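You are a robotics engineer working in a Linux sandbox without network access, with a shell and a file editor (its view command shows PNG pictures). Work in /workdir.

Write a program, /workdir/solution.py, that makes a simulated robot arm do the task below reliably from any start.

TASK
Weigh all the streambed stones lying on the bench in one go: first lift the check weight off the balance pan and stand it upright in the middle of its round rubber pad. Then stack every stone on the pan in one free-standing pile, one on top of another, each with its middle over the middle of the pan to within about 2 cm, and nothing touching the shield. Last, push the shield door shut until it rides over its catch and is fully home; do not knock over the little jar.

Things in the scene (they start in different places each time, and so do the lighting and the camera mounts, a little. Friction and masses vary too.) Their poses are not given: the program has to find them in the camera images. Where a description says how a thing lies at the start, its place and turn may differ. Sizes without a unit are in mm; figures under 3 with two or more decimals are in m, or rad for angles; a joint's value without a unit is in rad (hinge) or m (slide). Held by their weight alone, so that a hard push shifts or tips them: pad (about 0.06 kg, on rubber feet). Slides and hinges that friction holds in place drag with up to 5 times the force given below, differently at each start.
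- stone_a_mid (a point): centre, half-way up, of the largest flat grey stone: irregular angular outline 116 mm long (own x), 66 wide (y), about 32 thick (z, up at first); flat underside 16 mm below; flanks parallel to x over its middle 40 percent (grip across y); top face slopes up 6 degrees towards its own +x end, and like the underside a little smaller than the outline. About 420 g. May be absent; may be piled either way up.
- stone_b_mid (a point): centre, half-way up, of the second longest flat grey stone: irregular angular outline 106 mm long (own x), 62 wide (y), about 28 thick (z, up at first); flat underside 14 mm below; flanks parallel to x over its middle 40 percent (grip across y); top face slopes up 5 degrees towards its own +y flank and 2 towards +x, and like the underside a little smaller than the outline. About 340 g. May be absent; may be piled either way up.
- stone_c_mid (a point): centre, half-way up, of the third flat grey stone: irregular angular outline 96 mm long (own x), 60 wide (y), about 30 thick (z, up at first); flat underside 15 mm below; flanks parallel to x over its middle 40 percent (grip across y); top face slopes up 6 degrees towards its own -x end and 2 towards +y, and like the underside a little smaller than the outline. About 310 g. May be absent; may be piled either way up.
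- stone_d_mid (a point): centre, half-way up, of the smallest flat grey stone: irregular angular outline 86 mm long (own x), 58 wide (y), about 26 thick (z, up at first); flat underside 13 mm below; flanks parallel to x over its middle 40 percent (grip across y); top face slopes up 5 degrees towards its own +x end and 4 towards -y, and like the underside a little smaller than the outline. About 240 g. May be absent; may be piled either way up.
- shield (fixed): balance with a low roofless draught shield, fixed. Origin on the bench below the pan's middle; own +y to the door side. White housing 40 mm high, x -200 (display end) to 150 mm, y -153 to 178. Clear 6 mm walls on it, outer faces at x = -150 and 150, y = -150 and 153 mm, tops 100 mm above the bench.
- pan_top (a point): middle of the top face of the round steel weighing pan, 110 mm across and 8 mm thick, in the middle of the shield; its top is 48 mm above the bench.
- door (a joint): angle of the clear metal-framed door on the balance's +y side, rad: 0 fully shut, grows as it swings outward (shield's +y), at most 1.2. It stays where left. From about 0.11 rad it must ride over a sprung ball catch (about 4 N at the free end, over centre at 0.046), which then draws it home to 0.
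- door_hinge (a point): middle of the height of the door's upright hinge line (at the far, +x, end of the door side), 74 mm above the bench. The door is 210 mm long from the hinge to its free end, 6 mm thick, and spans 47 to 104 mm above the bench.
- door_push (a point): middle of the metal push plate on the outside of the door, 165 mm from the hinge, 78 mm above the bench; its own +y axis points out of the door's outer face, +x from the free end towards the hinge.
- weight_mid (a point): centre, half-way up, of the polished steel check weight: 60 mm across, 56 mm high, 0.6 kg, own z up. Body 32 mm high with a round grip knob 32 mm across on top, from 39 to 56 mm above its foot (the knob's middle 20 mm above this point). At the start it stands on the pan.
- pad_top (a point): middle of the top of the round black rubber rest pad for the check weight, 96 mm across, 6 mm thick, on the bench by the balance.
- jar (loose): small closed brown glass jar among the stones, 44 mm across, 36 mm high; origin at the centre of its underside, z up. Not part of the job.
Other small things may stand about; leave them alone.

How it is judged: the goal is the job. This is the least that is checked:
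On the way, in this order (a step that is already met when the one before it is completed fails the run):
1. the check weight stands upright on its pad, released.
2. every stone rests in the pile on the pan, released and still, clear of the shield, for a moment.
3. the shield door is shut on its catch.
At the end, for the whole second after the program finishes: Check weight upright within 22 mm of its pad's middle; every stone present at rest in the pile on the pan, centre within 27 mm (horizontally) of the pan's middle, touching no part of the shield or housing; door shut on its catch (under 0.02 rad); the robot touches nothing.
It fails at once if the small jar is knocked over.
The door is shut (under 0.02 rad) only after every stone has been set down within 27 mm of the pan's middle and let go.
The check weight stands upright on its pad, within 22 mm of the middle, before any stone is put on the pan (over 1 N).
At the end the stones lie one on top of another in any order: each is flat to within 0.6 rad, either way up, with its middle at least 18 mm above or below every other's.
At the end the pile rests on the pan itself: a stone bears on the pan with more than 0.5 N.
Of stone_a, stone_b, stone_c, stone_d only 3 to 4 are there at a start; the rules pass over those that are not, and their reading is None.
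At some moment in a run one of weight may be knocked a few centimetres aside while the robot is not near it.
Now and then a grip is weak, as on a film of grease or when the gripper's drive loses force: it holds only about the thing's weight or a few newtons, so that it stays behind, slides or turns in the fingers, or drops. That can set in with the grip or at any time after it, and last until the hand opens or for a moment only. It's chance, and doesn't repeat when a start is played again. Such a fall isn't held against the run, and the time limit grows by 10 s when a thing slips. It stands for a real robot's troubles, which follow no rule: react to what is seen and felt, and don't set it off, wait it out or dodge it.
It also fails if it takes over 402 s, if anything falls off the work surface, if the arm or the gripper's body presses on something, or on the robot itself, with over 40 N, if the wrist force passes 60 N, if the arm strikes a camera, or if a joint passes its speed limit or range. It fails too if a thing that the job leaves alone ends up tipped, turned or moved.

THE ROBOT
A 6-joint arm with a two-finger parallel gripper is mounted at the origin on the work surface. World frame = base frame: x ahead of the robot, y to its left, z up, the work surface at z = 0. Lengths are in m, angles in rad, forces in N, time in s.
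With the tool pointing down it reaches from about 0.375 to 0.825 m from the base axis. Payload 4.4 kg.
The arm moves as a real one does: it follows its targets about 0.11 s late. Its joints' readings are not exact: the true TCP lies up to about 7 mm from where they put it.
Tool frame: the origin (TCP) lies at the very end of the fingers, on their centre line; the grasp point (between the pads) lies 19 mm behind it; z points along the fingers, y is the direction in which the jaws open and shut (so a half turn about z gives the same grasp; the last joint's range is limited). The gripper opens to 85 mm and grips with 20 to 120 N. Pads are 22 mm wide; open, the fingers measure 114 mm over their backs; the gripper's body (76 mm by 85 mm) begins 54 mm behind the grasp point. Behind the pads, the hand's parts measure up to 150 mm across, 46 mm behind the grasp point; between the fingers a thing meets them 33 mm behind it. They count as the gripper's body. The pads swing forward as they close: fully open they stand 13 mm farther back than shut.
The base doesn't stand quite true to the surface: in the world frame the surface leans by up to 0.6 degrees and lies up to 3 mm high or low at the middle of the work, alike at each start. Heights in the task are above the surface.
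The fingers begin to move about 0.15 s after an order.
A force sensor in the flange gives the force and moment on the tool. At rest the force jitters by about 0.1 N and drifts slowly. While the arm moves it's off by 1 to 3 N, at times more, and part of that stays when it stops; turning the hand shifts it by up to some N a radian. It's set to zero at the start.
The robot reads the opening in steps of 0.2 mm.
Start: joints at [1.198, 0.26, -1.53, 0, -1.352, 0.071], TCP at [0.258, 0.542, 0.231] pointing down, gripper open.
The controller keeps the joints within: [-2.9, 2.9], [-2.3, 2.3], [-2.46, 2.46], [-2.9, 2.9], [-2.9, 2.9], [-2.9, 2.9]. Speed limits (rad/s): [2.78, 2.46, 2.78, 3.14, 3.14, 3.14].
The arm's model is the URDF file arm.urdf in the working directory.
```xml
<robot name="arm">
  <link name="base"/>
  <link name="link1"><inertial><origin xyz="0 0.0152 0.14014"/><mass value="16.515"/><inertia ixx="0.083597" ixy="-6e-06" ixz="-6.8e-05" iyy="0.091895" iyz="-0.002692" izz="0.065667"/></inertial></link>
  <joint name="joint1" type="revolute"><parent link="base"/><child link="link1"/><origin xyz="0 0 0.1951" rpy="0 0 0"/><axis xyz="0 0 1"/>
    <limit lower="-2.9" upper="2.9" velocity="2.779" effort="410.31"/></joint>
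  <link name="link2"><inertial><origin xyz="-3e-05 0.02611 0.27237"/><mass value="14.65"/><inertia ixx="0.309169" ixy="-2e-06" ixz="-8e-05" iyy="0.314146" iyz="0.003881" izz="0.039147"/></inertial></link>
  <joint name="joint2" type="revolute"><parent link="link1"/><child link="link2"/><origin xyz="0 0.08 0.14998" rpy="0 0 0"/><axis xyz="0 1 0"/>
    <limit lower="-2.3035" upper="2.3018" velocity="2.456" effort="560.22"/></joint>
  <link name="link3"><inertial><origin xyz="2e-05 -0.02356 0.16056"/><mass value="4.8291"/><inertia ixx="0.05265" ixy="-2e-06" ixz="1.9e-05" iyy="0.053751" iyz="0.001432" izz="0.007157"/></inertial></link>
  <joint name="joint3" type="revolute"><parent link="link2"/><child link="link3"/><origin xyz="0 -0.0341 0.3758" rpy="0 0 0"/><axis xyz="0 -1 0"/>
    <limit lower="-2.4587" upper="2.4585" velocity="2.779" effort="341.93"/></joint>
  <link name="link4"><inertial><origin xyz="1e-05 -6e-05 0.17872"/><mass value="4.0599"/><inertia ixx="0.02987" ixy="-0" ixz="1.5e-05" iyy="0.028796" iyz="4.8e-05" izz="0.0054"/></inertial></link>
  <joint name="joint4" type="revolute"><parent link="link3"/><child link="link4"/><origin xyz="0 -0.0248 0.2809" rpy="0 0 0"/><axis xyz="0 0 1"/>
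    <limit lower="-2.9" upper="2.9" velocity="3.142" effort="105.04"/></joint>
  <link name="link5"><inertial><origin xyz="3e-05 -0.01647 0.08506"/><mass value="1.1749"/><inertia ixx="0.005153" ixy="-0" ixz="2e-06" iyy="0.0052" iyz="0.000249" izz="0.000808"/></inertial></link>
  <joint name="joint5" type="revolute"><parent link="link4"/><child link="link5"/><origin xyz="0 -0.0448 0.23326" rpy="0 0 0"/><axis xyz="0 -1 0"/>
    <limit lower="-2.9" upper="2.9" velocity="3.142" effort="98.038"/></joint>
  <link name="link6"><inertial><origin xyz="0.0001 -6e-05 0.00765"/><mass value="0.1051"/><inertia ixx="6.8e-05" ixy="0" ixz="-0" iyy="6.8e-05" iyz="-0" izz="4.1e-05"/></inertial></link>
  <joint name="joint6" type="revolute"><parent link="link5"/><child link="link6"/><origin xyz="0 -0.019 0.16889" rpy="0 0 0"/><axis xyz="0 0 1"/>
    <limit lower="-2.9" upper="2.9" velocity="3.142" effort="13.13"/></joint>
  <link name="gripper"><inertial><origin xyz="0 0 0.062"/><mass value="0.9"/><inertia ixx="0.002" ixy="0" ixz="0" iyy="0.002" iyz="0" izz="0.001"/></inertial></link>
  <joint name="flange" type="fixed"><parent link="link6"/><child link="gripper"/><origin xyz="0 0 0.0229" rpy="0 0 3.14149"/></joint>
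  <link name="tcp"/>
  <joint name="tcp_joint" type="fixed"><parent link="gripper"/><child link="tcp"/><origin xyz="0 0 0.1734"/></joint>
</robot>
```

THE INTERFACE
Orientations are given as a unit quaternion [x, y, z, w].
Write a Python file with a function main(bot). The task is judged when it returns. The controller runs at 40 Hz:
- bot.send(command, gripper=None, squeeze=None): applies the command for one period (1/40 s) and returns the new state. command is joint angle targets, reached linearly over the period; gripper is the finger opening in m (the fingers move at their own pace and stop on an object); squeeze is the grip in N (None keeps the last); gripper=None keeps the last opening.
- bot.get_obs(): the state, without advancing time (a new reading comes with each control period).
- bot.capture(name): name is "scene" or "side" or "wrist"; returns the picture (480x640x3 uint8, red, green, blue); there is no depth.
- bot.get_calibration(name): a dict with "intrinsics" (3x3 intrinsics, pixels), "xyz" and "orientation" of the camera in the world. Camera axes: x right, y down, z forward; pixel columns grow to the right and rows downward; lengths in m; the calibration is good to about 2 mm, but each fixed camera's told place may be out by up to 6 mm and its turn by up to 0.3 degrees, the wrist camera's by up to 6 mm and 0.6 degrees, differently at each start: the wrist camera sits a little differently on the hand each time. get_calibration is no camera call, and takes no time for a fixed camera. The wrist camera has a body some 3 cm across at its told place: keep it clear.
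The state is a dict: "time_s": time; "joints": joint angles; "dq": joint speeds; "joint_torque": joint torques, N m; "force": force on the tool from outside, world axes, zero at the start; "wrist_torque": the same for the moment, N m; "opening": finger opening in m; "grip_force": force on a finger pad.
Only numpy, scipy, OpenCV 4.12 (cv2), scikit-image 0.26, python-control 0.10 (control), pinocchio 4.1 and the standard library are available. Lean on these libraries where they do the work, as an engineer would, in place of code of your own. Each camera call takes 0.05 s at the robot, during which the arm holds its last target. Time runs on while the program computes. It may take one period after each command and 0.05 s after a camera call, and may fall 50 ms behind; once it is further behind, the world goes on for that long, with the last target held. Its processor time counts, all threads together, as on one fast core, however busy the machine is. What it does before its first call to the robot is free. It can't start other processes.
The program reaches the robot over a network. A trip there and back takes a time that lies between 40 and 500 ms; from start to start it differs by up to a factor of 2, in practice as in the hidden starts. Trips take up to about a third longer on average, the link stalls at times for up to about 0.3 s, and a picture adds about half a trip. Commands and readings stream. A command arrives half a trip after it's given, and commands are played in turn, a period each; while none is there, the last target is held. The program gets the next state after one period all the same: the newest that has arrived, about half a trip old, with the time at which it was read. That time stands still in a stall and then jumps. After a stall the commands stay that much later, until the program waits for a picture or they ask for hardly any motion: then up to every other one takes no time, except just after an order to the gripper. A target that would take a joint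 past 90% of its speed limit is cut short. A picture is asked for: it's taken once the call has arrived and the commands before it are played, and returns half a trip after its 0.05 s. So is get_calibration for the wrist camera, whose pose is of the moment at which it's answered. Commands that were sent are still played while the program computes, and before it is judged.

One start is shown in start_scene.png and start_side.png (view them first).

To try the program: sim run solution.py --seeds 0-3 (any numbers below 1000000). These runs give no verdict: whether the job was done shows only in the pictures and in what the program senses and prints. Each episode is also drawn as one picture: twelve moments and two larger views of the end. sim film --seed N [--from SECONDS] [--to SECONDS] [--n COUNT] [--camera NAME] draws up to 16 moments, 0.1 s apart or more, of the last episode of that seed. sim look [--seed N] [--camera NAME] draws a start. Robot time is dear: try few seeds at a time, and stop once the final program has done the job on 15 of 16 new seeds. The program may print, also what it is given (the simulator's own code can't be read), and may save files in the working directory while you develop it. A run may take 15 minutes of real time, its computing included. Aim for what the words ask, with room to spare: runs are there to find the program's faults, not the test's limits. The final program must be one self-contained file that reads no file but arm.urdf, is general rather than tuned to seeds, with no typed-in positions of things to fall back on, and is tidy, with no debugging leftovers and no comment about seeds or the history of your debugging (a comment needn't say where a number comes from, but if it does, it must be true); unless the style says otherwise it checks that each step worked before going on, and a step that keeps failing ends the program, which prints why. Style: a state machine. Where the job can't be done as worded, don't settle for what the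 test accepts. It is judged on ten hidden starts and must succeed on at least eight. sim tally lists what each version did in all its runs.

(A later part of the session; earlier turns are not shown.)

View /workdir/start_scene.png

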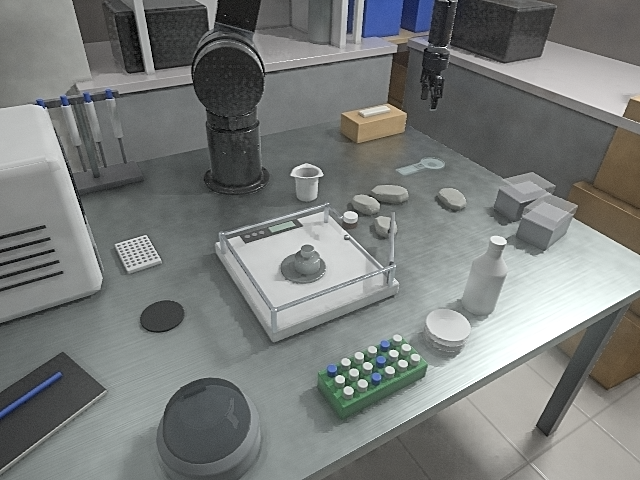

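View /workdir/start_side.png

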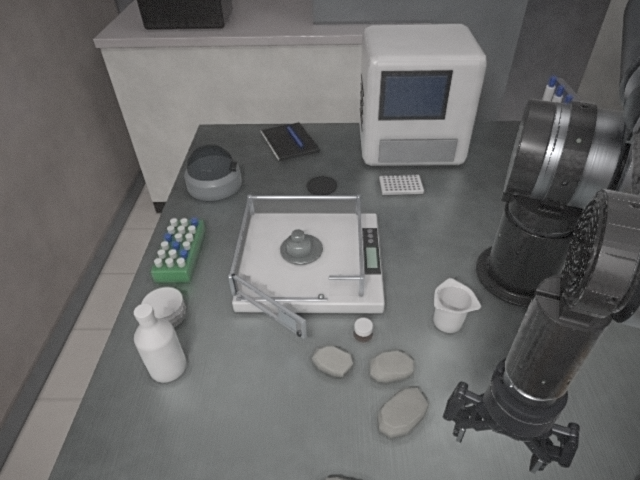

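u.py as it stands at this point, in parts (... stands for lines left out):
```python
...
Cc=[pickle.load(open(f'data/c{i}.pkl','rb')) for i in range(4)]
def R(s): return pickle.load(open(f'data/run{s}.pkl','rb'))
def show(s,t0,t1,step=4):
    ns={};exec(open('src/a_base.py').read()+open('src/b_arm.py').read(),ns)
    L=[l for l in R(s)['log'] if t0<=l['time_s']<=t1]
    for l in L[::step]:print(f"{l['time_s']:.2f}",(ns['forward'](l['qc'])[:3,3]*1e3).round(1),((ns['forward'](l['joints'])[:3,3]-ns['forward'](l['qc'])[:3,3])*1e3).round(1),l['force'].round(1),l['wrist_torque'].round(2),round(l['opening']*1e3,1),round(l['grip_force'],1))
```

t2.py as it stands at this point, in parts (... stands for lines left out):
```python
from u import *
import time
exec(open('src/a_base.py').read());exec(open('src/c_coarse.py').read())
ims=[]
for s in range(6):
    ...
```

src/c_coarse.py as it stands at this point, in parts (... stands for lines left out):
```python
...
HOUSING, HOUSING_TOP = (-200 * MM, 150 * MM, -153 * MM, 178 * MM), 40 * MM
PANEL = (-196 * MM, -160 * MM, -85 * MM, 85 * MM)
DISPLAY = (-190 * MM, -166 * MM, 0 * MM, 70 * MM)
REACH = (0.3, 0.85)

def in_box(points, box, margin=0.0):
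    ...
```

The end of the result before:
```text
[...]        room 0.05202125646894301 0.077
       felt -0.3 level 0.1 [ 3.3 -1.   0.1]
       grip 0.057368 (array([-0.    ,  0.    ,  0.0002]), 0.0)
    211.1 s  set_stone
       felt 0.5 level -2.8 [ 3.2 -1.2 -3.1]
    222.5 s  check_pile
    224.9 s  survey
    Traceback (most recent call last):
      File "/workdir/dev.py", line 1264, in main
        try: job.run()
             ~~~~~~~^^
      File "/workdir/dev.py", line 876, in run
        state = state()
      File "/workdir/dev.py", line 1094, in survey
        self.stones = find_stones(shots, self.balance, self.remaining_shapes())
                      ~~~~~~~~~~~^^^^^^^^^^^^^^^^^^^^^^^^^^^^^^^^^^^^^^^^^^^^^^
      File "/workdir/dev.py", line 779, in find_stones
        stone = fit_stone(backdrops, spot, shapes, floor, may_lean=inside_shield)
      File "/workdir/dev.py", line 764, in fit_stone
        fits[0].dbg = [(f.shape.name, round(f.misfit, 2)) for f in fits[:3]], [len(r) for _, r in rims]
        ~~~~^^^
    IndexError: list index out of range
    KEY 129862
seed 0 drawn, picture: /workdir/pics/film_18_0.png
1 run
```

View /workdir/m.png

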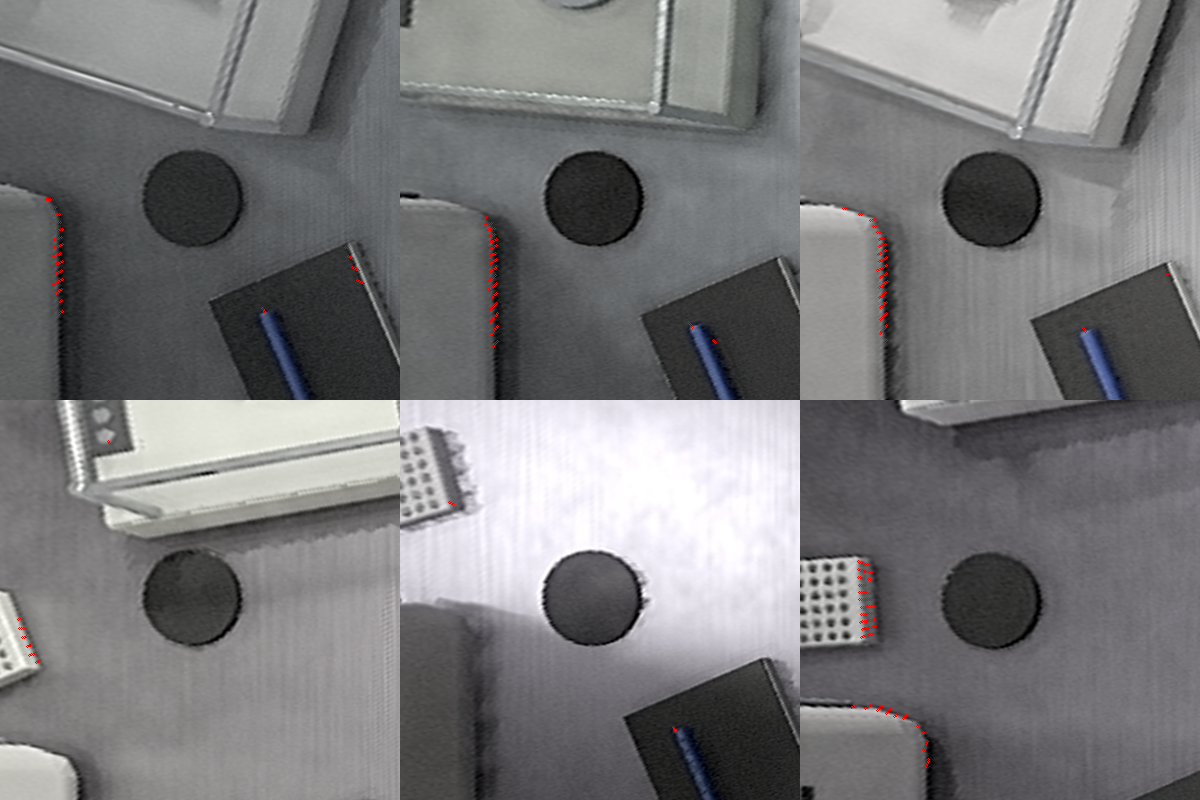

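```bash
cd /workdir; python -c "
from u import *
r=R(0);S=r['shots'];print([(i,round(s['t'],1)) for i,s in enumerate(S)])
I=[s['im'] for s in S if any(abs(s['t']-t)<1.2 for t in (124,153.7,184.6,224.6)) and s['q'] is not None]
mont(I[:4]+[s['im'] for s in S if 81<s['t']<92.1 and s['q'] is not None],3,'m.png')"
```

View /workdir/m.png

View /workdir/pics/film_18_0.png

```text
[(0, 0), (1, 0), (2, 6.6), (3, 8.4), (4, 11.2), (5, 14.0), (6, 16.4), (7, 20.2), (8, 23.8), (9, 26.6), (10, 28.4), (11, 52.4), (12, 54.2), (13, 57.3), (14, 58.8), (15, 78.5), (16, 80.4), (17, 84.7), (18, 86.5), (19, 88.4), (20, 90.2), (21, 92.1), (22, 92.1), (23, 96.9), (24, 112.7), (25, 124.4), (26, 124.4), (27, 128.9), (28, 154.1), (29, 154.1), (30, 159.0), (31, 185.0), (32, 185.0), (33, 187.8), (34, 189.7), (35, 191.6), (36, 193.4), (37, 195.3), (38, 195.3), (39, 199.7), (40, 224.9), (41, 227.1), (42, 229.0), (43, 230.9), (44, 232.8), (45, 234.8)]
```

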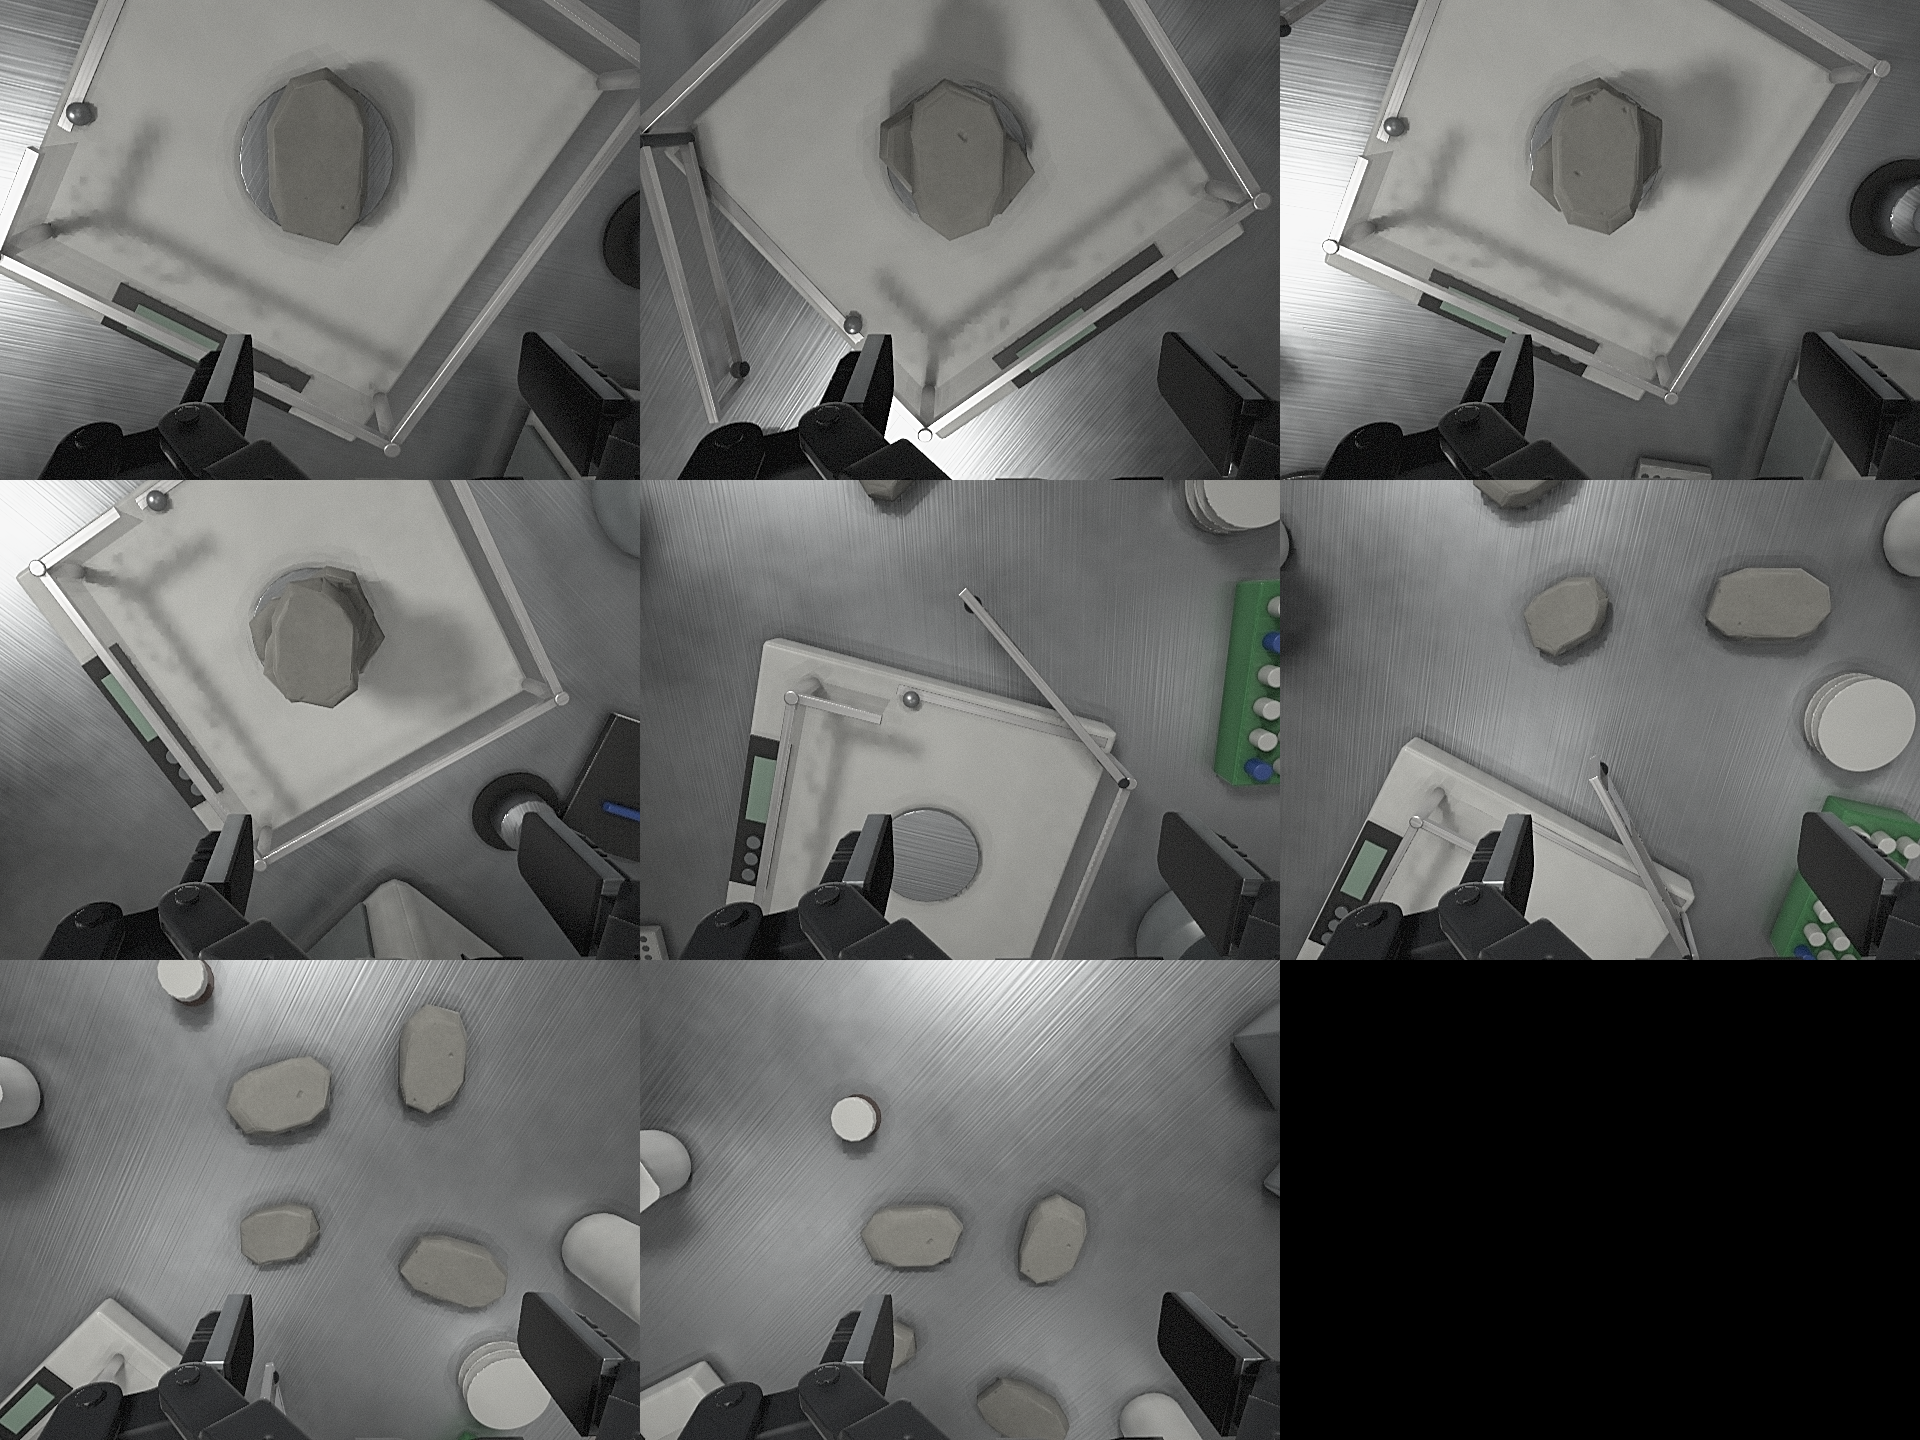

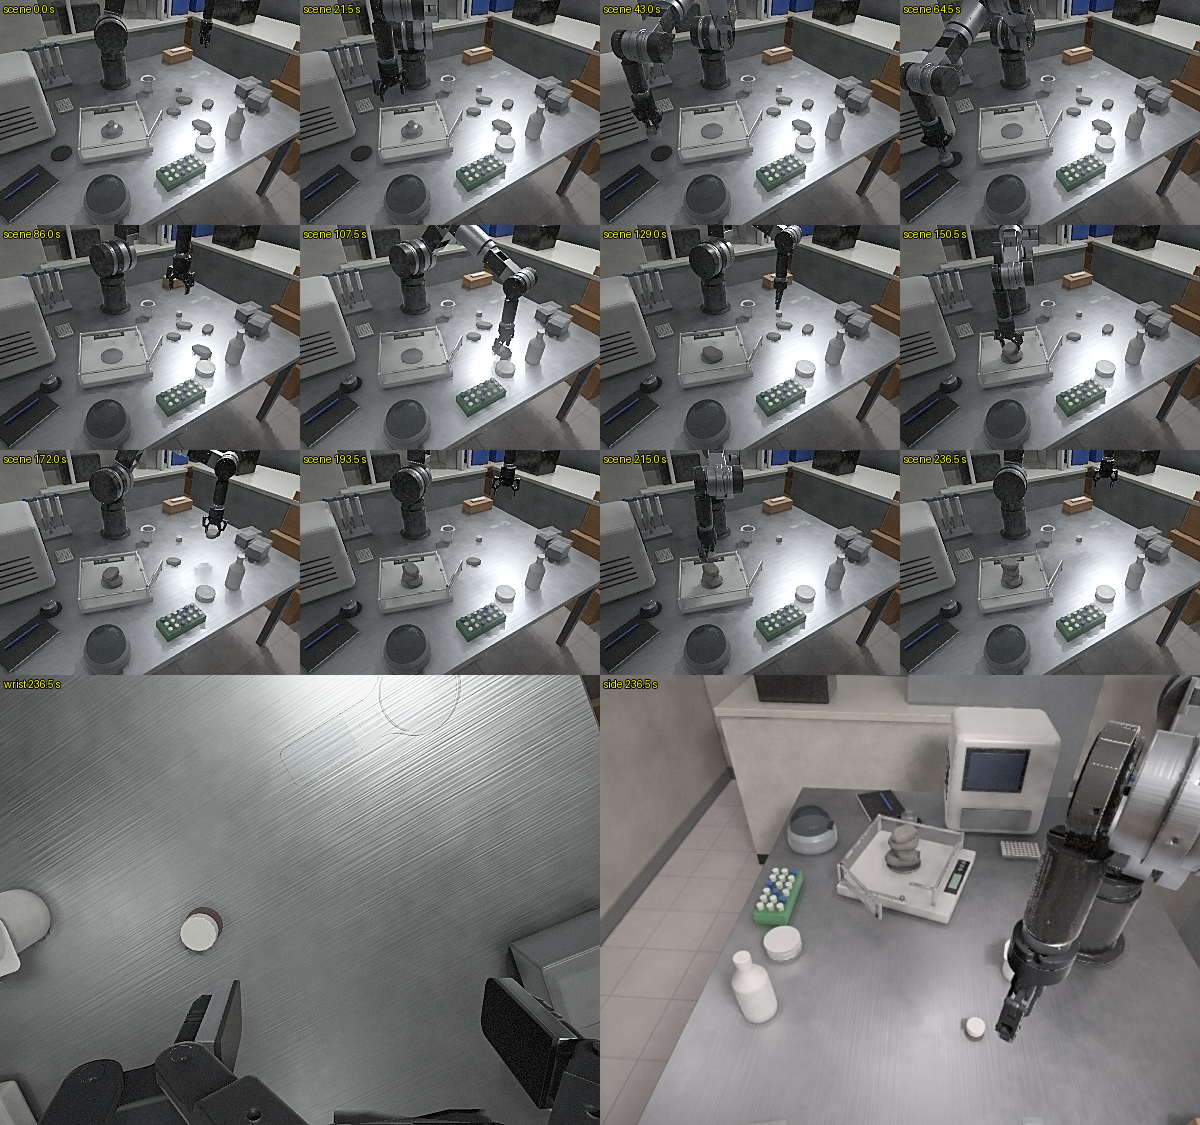

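```bash
cd /workdir; python - <<'E'
from ed import *
between('src/b_arm.py','    def feel_down(','    def back_off','''    def feel_down(self, z, above, below):
        """Lower the hand until it bears on something expected at TCP height z; return that height or None.

        A load may have slid down in the fingers, so with one the slow part begins higher up.
        """
        start = z + (38 * MM if self.held_width else above + 12 * MM)
        if self.pose[2] > start + 5 * MM:
            self.move(at_height(self.pose, start), speed=0.1, max_push=10)
        self.settle(3 * MM)
        for stop, speed in ((z + above, 11 * MM), (z + 4 * MM, 5 * MM), (z - below, 3 * MM)):
            if self.pose[2] > stop + MM:
                contact = self.creep(at_height(self.pose, stop), speed, lambda push: push[2] > 3.0)
                if contact is not None:
                    return contact[2]
        return None

''')
rep('src/b_arm.py','''            if np.linalg.norm(self.state["force"] - resting) > max_push:
''','''            if self.lost_at is not None and way[2] < 0:
                self.recoil()
                self.check_grip()
            if np.linalg.norm(self.state["force"] - resting) > max_push:
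''')
rep('src/c_coarse.py','REACH = (0.3, 0.85)','REACH = (0.33, 0.85)')
rep('src/e_stones.py','STONE_MISFIT = 0.8\n','',"> 24]","> 32]",
'''        if any(gap(spot, other) < 12''','''        if not REACH[0] < np.hypot(*spot[:2]) < REACH[1]:
            continue
        if any(gap(spot, other) < 12''',
"stone.misfit < STONE_MISFIT and","stone.misfit < (1.0 if inside_shield else 0.6) and")
open('src/e_stones.py','a').write('''

def find_on_pile(shots, stone):
    """A stone near where it should lie on top of the pile, by the edges of its outline, and their support."""
    def best_of(centre, reach, step, turns):
        shifts = np.pad(grid(*[np.arange(-reach, reach + 1e-6, step)] * 2).reshape(-1, 2), ((0, 0), (0, 1)))
        shifts = shifts @ rot_tilt(centre[4:]).T
        best = (None, -1.0)
        for turn in turns:
            turned = centre + [0, 0, 0, turn, 0, 0]
            support = edge_support(shots, shifts[:, None] + place(turned, stone.shape.rim),
                                   stone.shape.rim_tangents @ turn_of(turned).T)
            if support.max() > best[1]:
                best = (turned + np.r_[shifts[support.argmax()], 0, 0, 0], support.max())
        return best

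    where, _ = best_of(stone.pose, 28 * MM, 2 * MM, np.arange(-0.4, 0.41, 0.05))
    where, support = best_of(where, 1.5 * MM, 0.5 * MM, np.arange(-0.04, 0.041, 0.02))
    print('   top', stone.shape.name, where - stone.pose, support)
    return Stone(stone.shape, where), support
''')
J='src/f_job.py'
rep(J,'''        self.touches = []
''','''        self.touches, self.not_stones = [], []
        self.stone_count = 3
        self.placing = None
''','''            self.check_pile: self.recover,
''','''            self.check_pile: self.recover,
            self.lift_top_stone: self.recover,
''')
between(J,'    def survey(','    def choose(','''    def survey(self):
        """Sweep the bench on the door side for stones and the jar."""
        in_shield = [s for s in self.stones or [] if in_box(own_frame(self.balance, s.pose[:3]), HOUSING)]
        bearings = np.linspace(bearing(place(self.balance, [0, 0.22, 0])), self.start_bearing - 0.1, 5)
        shots = [self.look(0.55 * heading(b), 0.0, b + np.pi / 2, 0.47) for b in bearings]
        found = find_stones(shots, self.balance, self.remaining_shapes())
        self.stones = in_shield + [s for s in found if all(gap(s.pose, other) > 0.03 for other in self.not_stones)]
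        jar = find_jar(shots, self.balance[2])
        self.jar = self.jar if jar is None else jar
        print(f"         stones still to pile: {', '.join(s.shape.name for s in self.stones) or 'none'}")
        if self.jar is None:
            raise StepFailed("the jar is not to be seen")
        sure = {s.shape.name for s in self.pile + self.stones if s.misfit < SURE_FIT}
        self.stone_count = max(self.stone_count, len(sure))
        if not self.stones and len(self.pile) < self.stone_count:
            raise StepFailed(f"only {len(self.pile)} of {self.stone_count} stones are to be found")
        return self.choose

''')
between(J,'    def pick_stone(','    def plan_place(','''    def pick_stone(self):
        arm, stone = self.arm, self.stone
        in_shield = in_box(own_frame(self.balance, stone.pose[:3]), HOUSING)
        floor = HOUSING_TOP if in_shield else 0.0
        # Of the two ways round, take the one with the camera away from the balance if the stone is near it.
        yaws = [stone.pose[3], stone.pose[3] + np.pi]
        outward = max(yaws, key=lambda yaw: heading(yaw) @ (stone.pose[:3] - self.balance[:3]))
        if gap(stone.pose, self.balance) < 0.33 and arm.yaw_for(stone.pose, outward) is not None:
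            yaws = [outward]
        yaw = arm.yaw_for(stone.pose, *yaws)
        shot = self.look(stone.pose, floor + 18 * MM, yaw, CLOSE + 0.06 * in_shield)
        middle = np.r_[stone.pose[:2], self.balance[2] + floor + 18 * MM]
        seen = fit_stone([Backdrop(shot, self.balance)], middle, self.remaining_shapes(), self.balance[2] + floor, in_shield)
        if seen: print('   close', seen.pose.round(4), seen.dbg, (seen.pose - stone.pose).round(3))
        if seen is None or seen.misfit > (1.0 if in_shield else 0.6):
            if stone.misfit > SURE_FIT and not self.any_dropped:
                self.not_stones.append(stone.pose)
            raise StepFailed("what lies there does not look like a stone from close by")
        stone.shape, stone.pose = seen.shape, pose(np.r_[seen.pose[:2], self.balance[2] + floor], seen.pose[3])
        room, hand, opening = plan_grasp(stone, self.obstacles(stone))
        print('   room', room, opening)
        if room < MM:
            raise StepFailed("there is no room for the fingers beside the stone")
        hand[3] = yaw + wrap(2 * (hand[3] - yaw)) / 2
        arm.tick(gripper=opening)
        arm.move(at_height(hand, arm.pose[2]))
        excess = self.feel(floor - tip_setback(opening), above=10 * MM * in_shield)
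        if excess > 12 * MM:
            raise StepFailed("a finger came down on something beside the stone")
        felt = self.level(hand)[0] + floor + excess
        if not in_shield:
            self.note_level(excess)
        arm.back_off(UP)
        return self.close_on_stone(at_height(hand, felt), np.r_[stone.pose[:2], felt])

    def close_on_stone(self, hand, base):
        """Grip the chosen stone, whose underside's middle is at base, with the fingertips just above that face."""
        arm, stone = self.arm, self.stone
        arm.move(at_height(hand, hand[2] + 4.5 * MM - tip_setback(stone.shape.width)), speed=0.025, max_push=10)
        arm.settle(1.2 * MM)
        arm.grip(stone.shape.width, SQUEEZE)
        # The jaws centre and square the stone; along them it stays where it was.
        self.origin = np.r_[arm.position, hand[3:]]
        self.in_hand = own_frame(self.origin, base) * [1, 0, 1], np.pi * round((stone.pose[3] - hand[3]) / np.pi)
        print('   grip', arm.held_width, self.in_hand)
        return self.set_stone

    def lift_top_stone(self):
        """Take hold again of a top stone that has come to lie off centre."""
        arm = self.arm
        self.stone = stone = self.pile.pop()
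        self.stones.append(stone)
        self.placing = stone
        hand = stone.pose + np.r_[0, 0, self.level(stone.pose)[0] - self.balance[2], 0, 0, 0]
        hand[3] = arm.yaw_for(hand, hand[3], hand[3] + np.pi)
        arm.tick(gripper=OPEN)
        arm.travel(at_height(hand, hand[2] + 0.04), SAFE_HEIGHT)
        return self.close_on_stone(hand, hand[:3])

''')
between(J,'    def set_stone(','    def shut_door(','''    def set_stone(self):
        arm = self.arm
        where, hand = self.plan_place()
        self.placing = Stone(self.stone.shape, where)
        above_bench = hand[2] - self.balance[2]
        height = self.level(hand)[0] + max(WALL_TOP + 20 * MM, above_bench + 38 * MM)
        arm.travel(at_height(hand, height), height)
        if not self.pile and not self.weight_undisturbed():
            return self.set_aside
        self.feel(above_bench, above=12 * MM, below=3 * MM)
        arm.fingers(min(arm.held_width + 18 * MM, OPEN))
        arm.move(at_height(arm.pose, arm.pose[2] + 0.045), speed=0.06)
        return self.check_pile

    def set_aside(self):
        """Put the held stone back where it came from, because the weight has to be seen to first."""
        arm, self.placing = self.arm, None
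        arm.travel(at_height(self.origin, arm.pose[2]), arm.pose[2])
        self.feel(self.origin[2] - self.level(self.origin)[0], above=12 * MM, below=3 * MM)
        self.let_go()
        return self.check_weight

    def look_at_pile(self, yaw, distance, slant_from_pile=0.0):
        top = (self.placing or self.pile[-1]).top()[0] if self.placing or self.pile else self.balance[:3] + PAN_TOP * UP
        return self.look(top, top[2] - self.balance[2], yaw, distance)

    def read_pile(self, shots):
        """Bring the list of piled stones into line with which stone the pictures show on top, and where."""
        expected = self.pile + [self.placing] * (self.placing is not None)
        sightings = [find_on_pile(shots, stone) for stone in expected]
        best = max(range(len(expected)), key=lambda k: sightings[k][1], default=None)
        self.pile = [] if best is None or sightings[best][1] < 0.3 else expected[:best] + [sightings[best][0]]
        self.placing = None
        return len(self.pile) == len(expected)

    def top_offset(self):
        top = self.pile[-1]
        return gap(place(top.pose, top.shape.thickness / 2 * UP), self.balance)

    def check_pile(self):
        if not self.read_pile([self.look_at_pile(self.arm.pose[3], 0.3)]):
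            raise StepFailed("the stone does not lie on the pile")
        self.stones.remove(self.stone)
        print(f"         stone {self.stone.shape.name} lies {self.top_offset() / MM:.0f} mm from the pan's middle")
        if self.top_offset() > PILE_TOLERANCE:
            return self.lift_top_stone
        return self.choose if self.stones or len(self.pile) == len(STONES) else self.survey

    def recover(self):
        """After a mishap with a stone, find out anew what is piled and what lies loose in the shield."""
        self.any_dropped |= self.placing is not None or len(self.pile) > 0
        shots = [self.look_at_pile(bearing(self.balance) + turn, 0.36) for turn in (1.5, -1.5)]
        self.read_pile(shots)
        loose = find_stones(shots, self.balance, self.remaining_shapes(), inside_shield=True)
        self.stones = [stone for stone in loose if not self.pile or gap(stone.pose, self.pile[0].pose) > 45 * MM]
        if self.pile and self.top_offset() > PILE_TOLERANCE:
            return self.lift_top_stone
        return self.survey if len(self.pile) < len(STONES) else self.choose

''')
rep(J,"yaw, distance, slant_from_pile=0.0):","yaw, distance):","SQUEEZE = 30.0\n","SQUEEZE = 30.0\nPILE_TOLERANCE = 12 * MM\nSURE_FIT = 0.3  # a silhouette misfit that only a stone reaches\n",
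"return slope * (len(self.stones) > 1) +","return slope * (len(self.pile) < len(STONES) - 1) +")
rep('src/e_stones.py',"    backdrops = [Backdrop(shot, balance) for shot in shots]\n","    if not shapes:\n        return []\n    backdrops = [Backdrop(shot, balance) for shot in shots]\n")
rep('src/e_stones.py',"round(f.misfit, 2)","round(float(f.misfit), 2)")
E
time sh run.sh 3,6,31 2>&1 | cut -c1-200
```

```text
seed 3: ran (225.41 s, 2.83 s of it while the program computed)
  peaks (forces smoothed over 0.04 s; joint_speed as a share of its limit): {'wrist_N': 41.13, 'joint_speed': 0.68}
  printed:
      0.0 s  spot
    balance (np.float32(4.177208), array([ 0.6   , -0.095 ,  0.    ,  0.1692,  0.    ,  0.    ]))
    pad 0.45352456 0.07600684
      0.0 s  measure_balance
    calib [-0.3694 -0.5425 -0.4741 -0.1512  0.1275  0.0422 -6.3315  0.9078] 1.9457379313154632 5
    refit [ 0.4023  1.3678 -1.2497 -2.3456] -0.5646870106426534
    refit [-0.0298 -0.2458 -0.3388  1.7837] -0.6808901325134641
    door 0.4320000000000004 0.8318580656195304 0.4539778339263549
     21.7 s  measure_pad
       pad [ 0.4666 -0.3306  0.0023] 0.9722222222222222 0.3
     25.6 s  pick_weight
    weight [ 0.5842 -0.0891] 0.6711864960057414 0.3688310174439273
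    weight [ 0.5852 -0.0896] 0.6756364372405295 0.3732090453786936
       felt -1.5 level 0.0 [ 0.6 -2.1 -0.2]
     42.7 s  set_weight
       felt -1.2 level -1.5 [-0.6 -3.1 -5.7]
     56.0 s  check_weight
       pad [ 0.3787 -0.3387  0.0023] 0.9027777777777778 0.275
    weight [ 0.3767 -0.3362] 0.8574793906399908 0.3304948209813097
             the weight stands 3 mm from the pad's middle
     58.8 s  survey
       cand [ 0.62   0.173 -0.003  0.553  0.     0.   ] ([('a', 0.06), ('a', 0.47), ('b', 1.29)], [64])
       cand [ 0.535  0.236 -0.002  0.506  0.     0.   ] ([('c', 0.08), ('c', 0.5), ('b', 0.63)], [64])
       cand [ 0.353  0.227 -0.001  3.082  0.     0.   ] ([('b', 0.08), ('b', 0.64), ('a', 0.85)], [64])
       cand [ 0.813  0.294 -0.003  2.842  0.     0.   ] ([('c', 1.08), ('a', 1.15), ('d', 1.22)], [43])
       cand [ 0.63   0.318 -0.007  1.025  0.     0.   ] ([('d', 0.1), ('d', 0.62), ('c', 0.9)], [64])
    jar [0.4218 0.1473 0.    ] 0.8198500808986502 4
             stones still to pile: a, c, b, d
     70.0 s  choose
       watch -0.26510513 0.27390137
     70.0 s  check_weight
       pad [ 0.3771 -0.338   0.0023] 1.0 0.3
    weight [ 0.3761 -0.336 ] 0.80821340637785 0.3700233002826963
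             the weight stands 2 mm from the pad's middle
     77.0 s  choose
       watch 0.99771804 0.99771804
       rooms [ 4.6 32.4 11.9 55.4] [np.float64(11.8), np.float64(32.4), np.float64(11.9), np.float64(55.4)] 0.4320000000000004
     77.0 s  pick_stone
       close [0.6197 0.1741 0.0027 0.5472 0.     0.    ] ([('a', 0.11), ('a', 0.47), ('b', 1.2)], [64]) [-0.001  0.001  0.006 -0.006  0.     0.   ]
       room 0.004952175669737228 0.076
       felt 2.0 level -1.5 [ 1.  -1.  -0.2]
       grip 0.065448 (array([-0.0101, -0.    ,  0.0022]), 0.0)
     92.7 s  set_stone
       watch 0.9720631 0.9720631
       felt 0.1 level -1.5 [ 0.8 -0.9 -3.5]
    106.5 s  check_pile
       top a [ 0.001   0.0005  0.     -0.02    0.      0.    ] 0.6160334804331994
             stone a lies 1 mm from the pan's middle
    109.8 s  choose
       watch 0.9892606 0.9892606
       rooms [32.4 29.6 56.5] [np.float64(32.4), np.float64(69.9), np.float64(56.5)] 0.4320000000000004
    109.8 s  pick_stone
       close [0.3545 0.2267 0.0002 3.0861 0.     0.    ] ([('b', 0.05), ('b', 0.57), ('c', 0.8)], [64]) [ 0.001 -0.     0.001  0.004  0.     0.   ]
       room 0.0307054299491986 0.082
       felt -1.0 level 0.6 [ 0.4 -1.5 -0.1]
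       grip 0.061206 (array([0.    , 0.    , 0.0014]), 3.141592653589793)
    125.1 s  set_stone
       felt 2.9 level -1.5 [-0.1 -2.5 -3.9]
    137.6 s  check_pile
       top a [-0.0005  0.002   0.      0.02    0.      0.    ] 0.39243379153691726
       top b [-0.0015  0.002  -0.      0.02    0.      0.    ] 0.7883048168611009
             stone b lies 2 mm from the pan's middle
    140.3 s  choose
       watch 0.9935446 0.9935446
       rooms [29.6 56.5] [np.float64(69.9), np.float64(56.5)] 0.4320000000000004
    140.3 s  pick_stone
       close [ 0.5349  0.2375 -0.0002  0.5296  0.      0.    ] ([('c', 0.04), ('c', 0.55), ('d', 1.07)], [64]) [-0.     0.002  0.001  0.024  0.     0.   ]
       room 0.032373671724305296 0.08
       felt -0.1 level 0.6 [ 0.6 -0.8 -0.2]
       grip 0.059388 (array([-0.    ,  0.    ,  0.0011]), 0.0)
    154.0 s  set_stone
       felt 0.2 level -1.5 [ 0.5 -0.7 -2.6]
    166.5 s  check_pile
       top a [-0.0005 -0.      0.      0.02    0.      0.    ] 0.6851492200308342
       top b [-0.0005 -0.002  -0.0001 -0.02    0.      0.    ] 0.4391441526484058
       top c [-0.001  0.    -0.     0.02   0.     0.   ] 0.7113818732053508
             stone c lies 1 mm from the pan's middle
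    169.0 s  choose
       watch 0.9971295 0.9971295
       rooms [154.6] [np.float64(168.1)] 0.4320000000000004
    169.0 s  pick_stone
       close [0.6272 0.3195 0.0027 1.017  0.     0.    ] ([('d', 0.11), ('d', 0.59)], [64]) [-0.003  0.002  0.009 -0.008  0.     0.   ]
       room 0.15524020356877138 0.077
       felt 0.7 level 0.5 [ 0. -0.  0.]
       grip 0.057368 (array([0.0001, 0.    , 0.0002]), 0.0)
    183.2 s  set_stone
       felt 0.6 level -1.5 [-0.  -0.1 -2.7]
    196.3 s  check_pile
       top a [-0.0075 -0.0055  0.      0.44    0.      0.    ] 0.5032696233857515
       top b [0.002  0.0005 0.0002 0.06   0.     0.    ] 0.32197112138439155
       top c [-0.0005  0.002   0.      0.44    0.      0.    ] 0.5504740168444902
       top d [ 0.0005  0.0015 -0.0001  0.03    0.      0.    ] 0.6579030635338335
             stone d lies 2 mm from the pan's middle
    199.0 s  choose
       watch 0.9989459 0.9989459
    199.0 s  shut_door
    refit [-0.8297 -1.5162 -0.0844  1.1086] -0.5871830391153456
    door 0.4340000000000004 0.8456409640581484 0.45597930461217506
       door contact -0.0013999878402514447
    218.0 s  check_door
    refit [-0.9224 -0.1972 -0.1119  1.6138] -0.5675202851111416
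    door -0.005999999999999978 0.6824379088620505 0.6186002319346672
             the door stands at -0.006 rad
    223.2 s  finish
       watch 0.98171115 0.98171115
    223.8 s  done: 4 stones piled, weight on its pad, door shut
    KEY 131724
seed 6: stopped at 273.33 s: the program stopped with an error, or used up its computing time (273.33 s, 5.88 s of it while the program computed)
  peaks (forces smoothed over 0.04 s; joint_speed as a share of its limit): {'wrist_N': 25.97, 'joint_speed': 0.68}
  printed:
    Traceback (most recent call last):
      File "/workdir/dev.py", line 1362, in main
        pickle.dump(dict(log=log, shots=shots, b=job.balance, pad=job.pad, pile=[(s.shape.name, s.pose) for s in job.pile]), open(f'data/r{key}.pkl', 'wb'))
        ~~~~~~~~~~~^^^^^^^^^^^^^^^^^^^^^^^^^^^^^^^^^^^^^^^^^^^^^^^^^^^^^^^^^^^^^^^^^^^^^^^^^^^^^^^^^^^^^^^^^^^^^^^^^^^^^^^^^^^^^^^^^^^^^^^^^^^^^^^^^^^^^^^^^
    OSError: [Errno 27] File too large
      0.0 s  spot
    balance (np.float32(3.4306595), array([ 0.45  , -0.16  ,  0.    , -0.0108,  0.    ,  0.    ]))
    pad 1.2257935 0.12922408
      0.0 s  measure_balance
    calib [-1.5078  1.341   0.0049  6.0774  0.2602  0.006  -3.1212 -0.873 ] 19.009497941368743 5
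     16.8 s  measure_balance failed: the views of the pan disagree
     16.9 s  spot
    balance (np.float32(2.868387), array([ 0.45  , -0.16  ,  0.    , -0.0108,  0.    ,  0.    ]))
    pad 1.2238482 0.11537683
     16.9 s  measure_balance
    calib [-3.5437 -1.4725 -0.3705 -0.5139  4.3818  0.6756 -2.9801  0.0636] 1.5502012416526867 5
    refit [ 0.3364 -0.215   2.1378 -2.5295] -0.50666052655743
    refit [ 0.54   -0.1414 -0.1862  0.5006] -0.643432291981331
    door 0.4480000000000004 0.46178498099094833 0.4068485118258181
     37.0 s  measure_pad
       pad [ 0.476  -0.4296  0.0124] 1.0 0.3
     40.0 s  pick_weight
    weight [ 0.441  -0.1159] 0.5323710240321713 0.34704816983617054
    weight [ 0.442  -0.1154] 0.4721796274743325 0.2872494190533801
       felt -2.4 level 0.0 [ 2.8 -5.4  0.1]
     56.9 s  set_weight
       felt -0.8 level -2.4 [ 2.  -7.1 -5.4]
     69.6 s  check_weight
       pad [ 0.476  -0.429   0.0124] 1.0 0.3
    weight [ 0.475 -0.428] 0.6390056451465798 0.40151726458026743
             the weight stands 1 mm from the pad's middle
     72.5 s  survey
       cand [ 0.529  0.093  0.003 -0.154  0.     0.   ] ([('c', 0.07), ('c', 0.5), ('d', 0.84)], [64])
       cand [ 0.828  0.144  0.006 -1.396  0.     0.   ] ([('d', 0.93), ('c', 0.94), ('d', 1.03)], [41])
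       cand [0.588 0.221 0.003 3.978 0.    0.   ] ([('b', 0.12), ('b', 0.55), ('c', 0.6)], [64])
       cand [0.615 0.353 0.011 3.97  0.    0.   ] ([('a', 0.19), ('a', 0.53), ('b', 1.25)], [64])
       cand [ 0.484  0.419  0.006 -0.103  0.     0.   ] ([('d', 0.13), ('d', 0.57), ('c', 1.01)], [64])
    jar [0.4223 0.1466 0.    ] 0.6962719153364304 4
             stones still to pile: c, b, a, d
     83.3 s  choose
       watch 0.99828464 0.99828464
       rooms [ 46.4  38.5 -11.6  71. ] [np.float64(46.4), np.float64(38.5), np.float64(11.2), np.float64(71.0)] 0.4480000000000004
     83.3 s  pick_stone
       close [0.6162 0.3548 0.004  4.0198 0.     0.    ] ([('a', 0.09), ('a', 0.42), ('b', 0.73)], [64]) [ 0.002  0.002 -0.007  0.05   0.     0.   ]
       room 0.04723887868928062 0.085
       felt 3.7 level -2.4 [ 0.6 -0.5  0.4]
       grip 0.065448 (array([ 0.0003, -0.    ,  0.0024]), 3.141592653589793)
     97.7 s  set_stone
       watch 0.998359 0.998359
       felt 0.1 level -2.4 [ 0.9 -0.5 -3.2]
    112.2 s  check_pile
       top a [-0.005  0.004  0.    -0.05   0.     0.   ] 0.5129304362249868
             stone a lies 6 mm from the pan's middle
    114.9 s  choose
       watch 0.99865127 0.99865127
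       rooms [ 86.6 -11.6 139.5] [np.float64(86.6), np.float64(11.2), np.float64(139.5)] 0.4480000000000004
    114.9 s  pick_stone
       close [0.5864 0.2223 0.0025 3.9797 0.     0.    ] ([('b', 0.11), ('c', 0.58), ('b', 0.58)], [64]) [-0.002  0.001 -0.001  0.002  0.     0.   ]
       room 0.08653496215713485 0.082
       felt -0.8 level 1.4 [ 1.3 -0.5  0.1]
       grip 0.061408000000000004 (array([-0.0005,  0.    ,  0.0013]), 3.141592653589793)
    128.8 s  set_stone
       felt 0.2 level -2.4 [-5.2 -0.8 -3.1]
    141.5 s  check_pile
       top a [ 0.0045 -0.0025  0.      0.      0.      0.    ] 0.34326361737166505
       top b [-0.003   0.0025  0.      0.03    0.      0.    ] 0.5743917406020591
             stone b lies 4 mm from the pan's middle
    143.9 s  choose
       watch 0.9983634 0.9983634
       rooms [-11.6 203.8] [np.float64(11.2), np.float64(203.8)] 0.4480000000000004
    143.9 s  make_room
    refit [ 0.3421 -0.052  -0.1556  0.7481] -0.5702925461183932
    door 0.4440000000000004 0.46398677809492367 0.43676537670031157
    refit [ 0.3644  0.475  -0.2334  1.1101] -0.5712695229079513
    door 0.1840000000000002 0.6692566564614901 0.5095573555725915
    160.1 s  choose
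       watch 0.9987296 0.9987296
       rooms [  8.1 203.8] [np.float64(11.2), np.float64(203.8)] 0.1840000000000002
    160.1 s  pick_stone
       close [ 0.5273  0.0929  0.0011 -0.1544  0.      0.    ] ([('c', 0.07), ('c', 0.53), ('d', 0.69)], [64]) [-0.001  0.    -0.002  0.     0.     0.   ]
       room 0.007867695209726178 0.075
       felt -0.8 level 0.6 [ 2.6 -5.1  0.2]
       grip 0.059388 (array([-0.0011, -0.    ,  0.0003]), 0.0)
    172.9 s  set_stone
       felt -0.1 level -2.4 [ 1.2 -8.3 -3. ]
    184.5 s  check_pile
       top a [ 0.004 -0.006  0.     0.15   0.     0.   ] 0.291248036591457
       top b [ 0.0015 -0.0015  0.      0.01    0.      0.    ] 0.6162368480314775
       top c [ 0.0015 -0.0015  0.0001 -0.03    0.      0.    ] 0.5712087029822434
    187.1 s  check_pile failed: the stone does not lie on the pile
    187.3 s  recover
       top a [ 0.0045 -0.0035  0.      0.03    0.      0.    ] 0.3377520487075436
       top b [ 0.0005 -0.     -0.     -0.03    0.      0.    ] 0.5412697192838248
       cand [ 0.52  -0.173  0.048  2.457  0.074  0.032] ([('c', 2.19), ('c', 2.29), ('d', 2.43)], [53, 51])
       cand [ 0.464 -0.155  0.062  1.527  0.067 -0.012] ([('c', 2.03), ('c', 2.05), ('d', 2.19)], [60, 50])
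       cand [ 0.522 -0.173  0.049  2.462  0.112  0.017] ([('c', 2.0), ('c', 2.07), ('d', 2.24)], [52, 51])
    193.6 s  survey
       cand [0.829 0.145 0.003 1.854 0.    0.   ] ([('c', 0.99), ('d', 1.08), ('d', 1.1)], [41])
       cand [ 0.484  0.419  0.006 -0.097  0.     0.   ] ([('d', 0.14), ('d', 0.6), ('d', 0.7)], [64])
    jar [0.4218 0.1446 0.    ] 0.6951003490217139 4
             stones still to pile: d
    205.4 s  choose
       watch 0.99870837 0.99870837
       rooms [205.6] [np.float64(205.6)] 0.1840000000000002
    205.4 s  pick_stone
       close [ 0.4841  0.42    0.0045 -0.0949  0.      0.    ] ([('d', 0.06), ('d', 0.5), ('d', 0.6)], [64]) [ 0.     0.001 -0.001  0.002  0.     0.   ]
       room 0.20639858524199792 0.077
       felt -0.3 level 1.4 [-6.8 -4.3 -0.2]
       grip 0.057368 (array([ 0.0006,  0.    , -0.0004]), -3.141592653589793)
    219.2 s  set_stone
       felt 33.1 level -2.4 [ 2.6 -6.4 -1.7]
    226.5 s  check_pile
       top a [ 0.014 -0.006  0.     0.4    0.     0.   ] 0.27514712416511694
       top b [-0.001   0.0015 -0.      0.09    0.      0.    ] 0.4928701207769798
       top d [ 0.0015 -0.0035  0.0002  0.07    0.      0.    ] 0.5499552664990893
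             stone d lies 4 mm from the pan's middle
    228.9 s  survey
       cand [0.83  0.148 0.004 1.691 0.    0.   ] ([('c', 1.0), ('c', 1.18), ('c', 1.55)], [41])
       cand [0.833 0.265 0.007 2.591 0.    0.   ] ([('c', 0.84), ('c', 1.15), ('c', 1.18)], [40])
    jar [0.4218 0.1452 0.    ] 0.6828662356206305 4
             stones still to pile: none
    238.9 s  survey failed: only 3 of 4 stones are to be found
    239.3 s  survey
       cand [0.829 0.147 0.003 1.791 0.    0.   ] ([('c', 0.99), ('c', 1.16), ('c', 1.45)], [41])
    jar [0.4222 0.1456 0.    ] 0.6731615603997589 4
             stones still to pile: none
    250.0 s  survey failed: only 3 of 4 stones are to be found
    250.4 s  survey
       cand [0.829 0.145 0.004 1.786 0.    0.   ] ([('c', 1.05), ('c', 1.22), ('c', 1.48)], [41])
    jar [0.4216 0.1464 0.    ] 0.680759639836466 4
             stones still to pile: none
    261.6 s  survey failed: only 3 of 4 stones are to be found
    261.9 s  survey
       cand [0.83  0.144 0.005 1.919 0.    0.   ] ([('c', 1.07), ('c', 1.29), ('c', 1.6)], [43])
       cand [0.831 0.265 0.007 2.363 0.    0.   ] ([('c', 1.01), ('c', 1.18), ('c', 1.25)], [41])
    jar [0.4219 0.1467 0.    ] 0.6792177567378306 4
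             stones still to pile: none
    272.9 s  survey failed: only 3 of 4 stones are to be found
    stopped: survey keeps failing: only 3 of 4 stones are to be found
    KEY 130033
seed 31: ran (226.55 s, 2.7 s of it while the program computed)
  peaks (forces smoothed over 0.04 s; joint_speed as a share of its limit): {'wrist_N': 37.96, 'joint_speed': 0.68}
  printed:
      0.0 s  spot
    balance (np.float32(4.0349174), array([ 0.56  , -0.135 ,  0.    ,  0.0492,  0.    ,  0.    ]))
    pad 0.76745933 0.08777195
      0.0 s  measure_balance
    calib [-4.3969  2.4564  0.3875 -0.0333 -8.41   -1.243  -0.8531  2.1551] 0.7453362769827976 5
    refit [ 0.7022  0.7625  0.7046 -6.7153] -0.552118820112783
    refit [-0.1328  0.2852 -0.0179  0.0913] -0.6497090950854522
    door 0.5780000000000005 0.4578777505625166 0.42787338196973435
     21.1 s  measure_pad
       pad [ 0.4809 -0.3925  0.0081] 0.9027777777777778 0.3
     24.3 s  pick_weight
    weight [ 0.5506 -0.1218] 0.5406381986498295 0.29053612525461914
    weight [ 0.5531 -0.1218] 0.5372497202119829 0.3131074636188488
       felt -1.8 level 0.0 [ 0.4 -3.2 -0. ]
     40.8 s  set_weight
       felt -1.2 level -1.8 [-0.6 -4.5 -6.1]
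     53.6 s  check_weight
       pad [ 0.419  -0.4144  0.0081] 0.9444444444444444 0.28904164
    weight [ 0.415  -0.4114] 0.6858374671936205 0.39317352599835853
             the weight stands 5 mm from the pad's middle
     56.7 s  survey
       cand [ 0.429  0.12   0.001 -0.161  0.     0.   ] ([('b', 0.13), ('c', 0.58), ('b', 0.59)], [64])
       cand [0.557 0.303 0.    0.767 0.    0.   ] ([('d', 0.19), ('d', 0.64), ('c', 0.96)], [64])
       cand [ 0.446  0.411 -0.    -1.092  0.     0.   ] ([('a', 0.18), ('a', 0.42), ('b', 0.92)], [64])
    jar [0.3144 0.2979 0.    ] 0.6613120434359688 4
             stones still to pile: b, d, a
     67.7 s  choose
       watch -0.23432161 0.7532376
     67.7 s  check_weight
       pad [ 0.4185 -0.4152  0.0081] 0.9722222222222222 0.3
    weight [ 0.415  -0.4122] 0.6631110357778766 0.4101129109811915
             the weight stands 5 mm from the pad's middle
     74.1 s  choose
       watch 0.97414845 0.99970263
       rooms [82.7 13.6 46.6] [np.float64(82.7), np.float64(10.1), np.float64(46.6)] 0.5780000000000005
     74.1 s  pick_stone
       close [ 0.4456  0.4138  0.0037 -1.0814  0.      0.    ] ([('a', 0.06), ('a', 0.42), ('b', 0.89)], [64]) [-0.     0.003  0.004  0.011  0.     0.   ]
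       room 0.08432997299042018 0.085
       felt 2.6 level -1.8 [-1.5 -5.4  0.1]
       grip 0.065448 (array([ 0.001 , -0.    ,  0.0017]), 0.0)
     90.3 s  set_stone
       watch 0.97449404 0.9998095
       felt 0.3 level -1.8 [-1.4 -5.1 -4. ]
    104.8 s  check_pile
       top a [-0.003  -0.0025  0.     -0.08    0.      0.    ] 0.5643519558451701
             stone a lies 4 mm from the pan's middle
    107.7 s  choose
       watch 0.97435707 0.99982667
       rooms [ 13.6 109.9] [np.float64(10.1), np.float64(164.3)] 0.5780000000000005
    107.7 s  pick_stone
       close [ 0.4274  0.1178 -0.0006 -0.1768  0.      0.    ] ([('b', 0.09), ('c', 0.49), ('b', 0.55)], [64]) [-0.001 -0.002 -0.002 -0.016  0.     0.   ]
       room 0.009180328921502607 0.077
       felt 1.1 level -1.8 [ 0.2 -3.3  0.3]
       grip 0.061206 (array([0.0003, 0.    , 0.0015]), 0.0)
    121.7 s  set_stone
       felt 2.7 level -1.8 [ 1.  -0.8 -3.4]
    133.0 s  check_pile
       top a [0.002 0.003 0.    0.05  0.    0.   ] 0.3949986208516165
       top b [ 0.      0.0015 -0.0001 -0.02    0.      0.    ] 0.7170386667495763
             stone b lies 1 mm from the pan's middle
    135.5 s  choose
       watch 0.97437525 0.999837
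       rooms [109.9] [np.float64(166.2)] 0.5780000000000005
    135.5 s  pick_stone
       close [0.5547 0.3047 0.0012 0.7542 0.     0.    ] ([('d', 0.08), ('d', 0.56), ('c', 0.89)], [64]) [-0.002  0.002  0.001 -0.013  0.     0.   ]
       room 0.11071690238876483 0.077
       felt 0.1 level 0.8 [ 0.4 -1.1  0.1]
       grip 0.057368 (array([-0.0009,  0.    , -0.0002]), 0.0)
    150.1 s  set_stone
       felt 0.3 level -1.8 [-2.9  0.1 -2.3]
    162.8 s  check_pile
       top a [0.002 0.001 0.    0.1   0.    0.   ] 0.4826841689874226
       top b [ 0.0015 -0.001   0.0002  0.01    0.      0.    ] 0.4753692647720218
       top d [-0.0005  0.0005 -0.      0.02    0.      0.    ] 0.5969033947146835
             stone d lies 1 mm from the pan's middle
    165.2 s  survey
    jar [0.3143 0.2977 0.    ] 0.692595857039753 4
             stones still to pile: none
    175.6 s  choose
       watch 0.97443753 0.9998341
    175.6 s  shut_door
    refit [-0.4546  0.3698  0.6489 -0.1993] -0.5513245522465969
    door 0.1840000000000002 0.4478356583664678 0.4378369268380348
       door contact None
    195.7 s  check_door
    refit [-0.6312 -0.258   0.4847 -0.8197] -0.5598729193165334
    door 0.5840000000000005 0.4754972818264143 0.40638170702986026
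             the door stands at 0.584 rad
    200.8 s  check_door failed: the door is not home
    200.8 s  shut_door
    refit [-0.3698  0.3689  0.2072  0.2177] -0.5391115357942896
    door 0.5820000000000005 0.4695083601570535 0.43383395727631485
       door contact -0.0047522299419495055
    219.3 s  check_door
    refit [-0.5127 -0.0425  0.2987 -0.379 ] -0.5428182998752551
    door -0.013999999999999985 0.5970546578665721 0.5578250542652586
             the door stands at -0.014 rad
    224.4 s  finish
       watch 0.97429425 0.9998339
    225.0 s  done: 3 stones piled, weight on its pad, door shut
    KEY 130510
seed 3 drawn, picture: /workdir/pics/film_21_3.png
seed 6 drawn, picture: /workdir/pics/film_21_6.png
seed 31 drawn, picture: /workdir/pics/film_21_31.png
3 run

real	4m39.928s
user	0m0.080s
sys	0m0.025s
```

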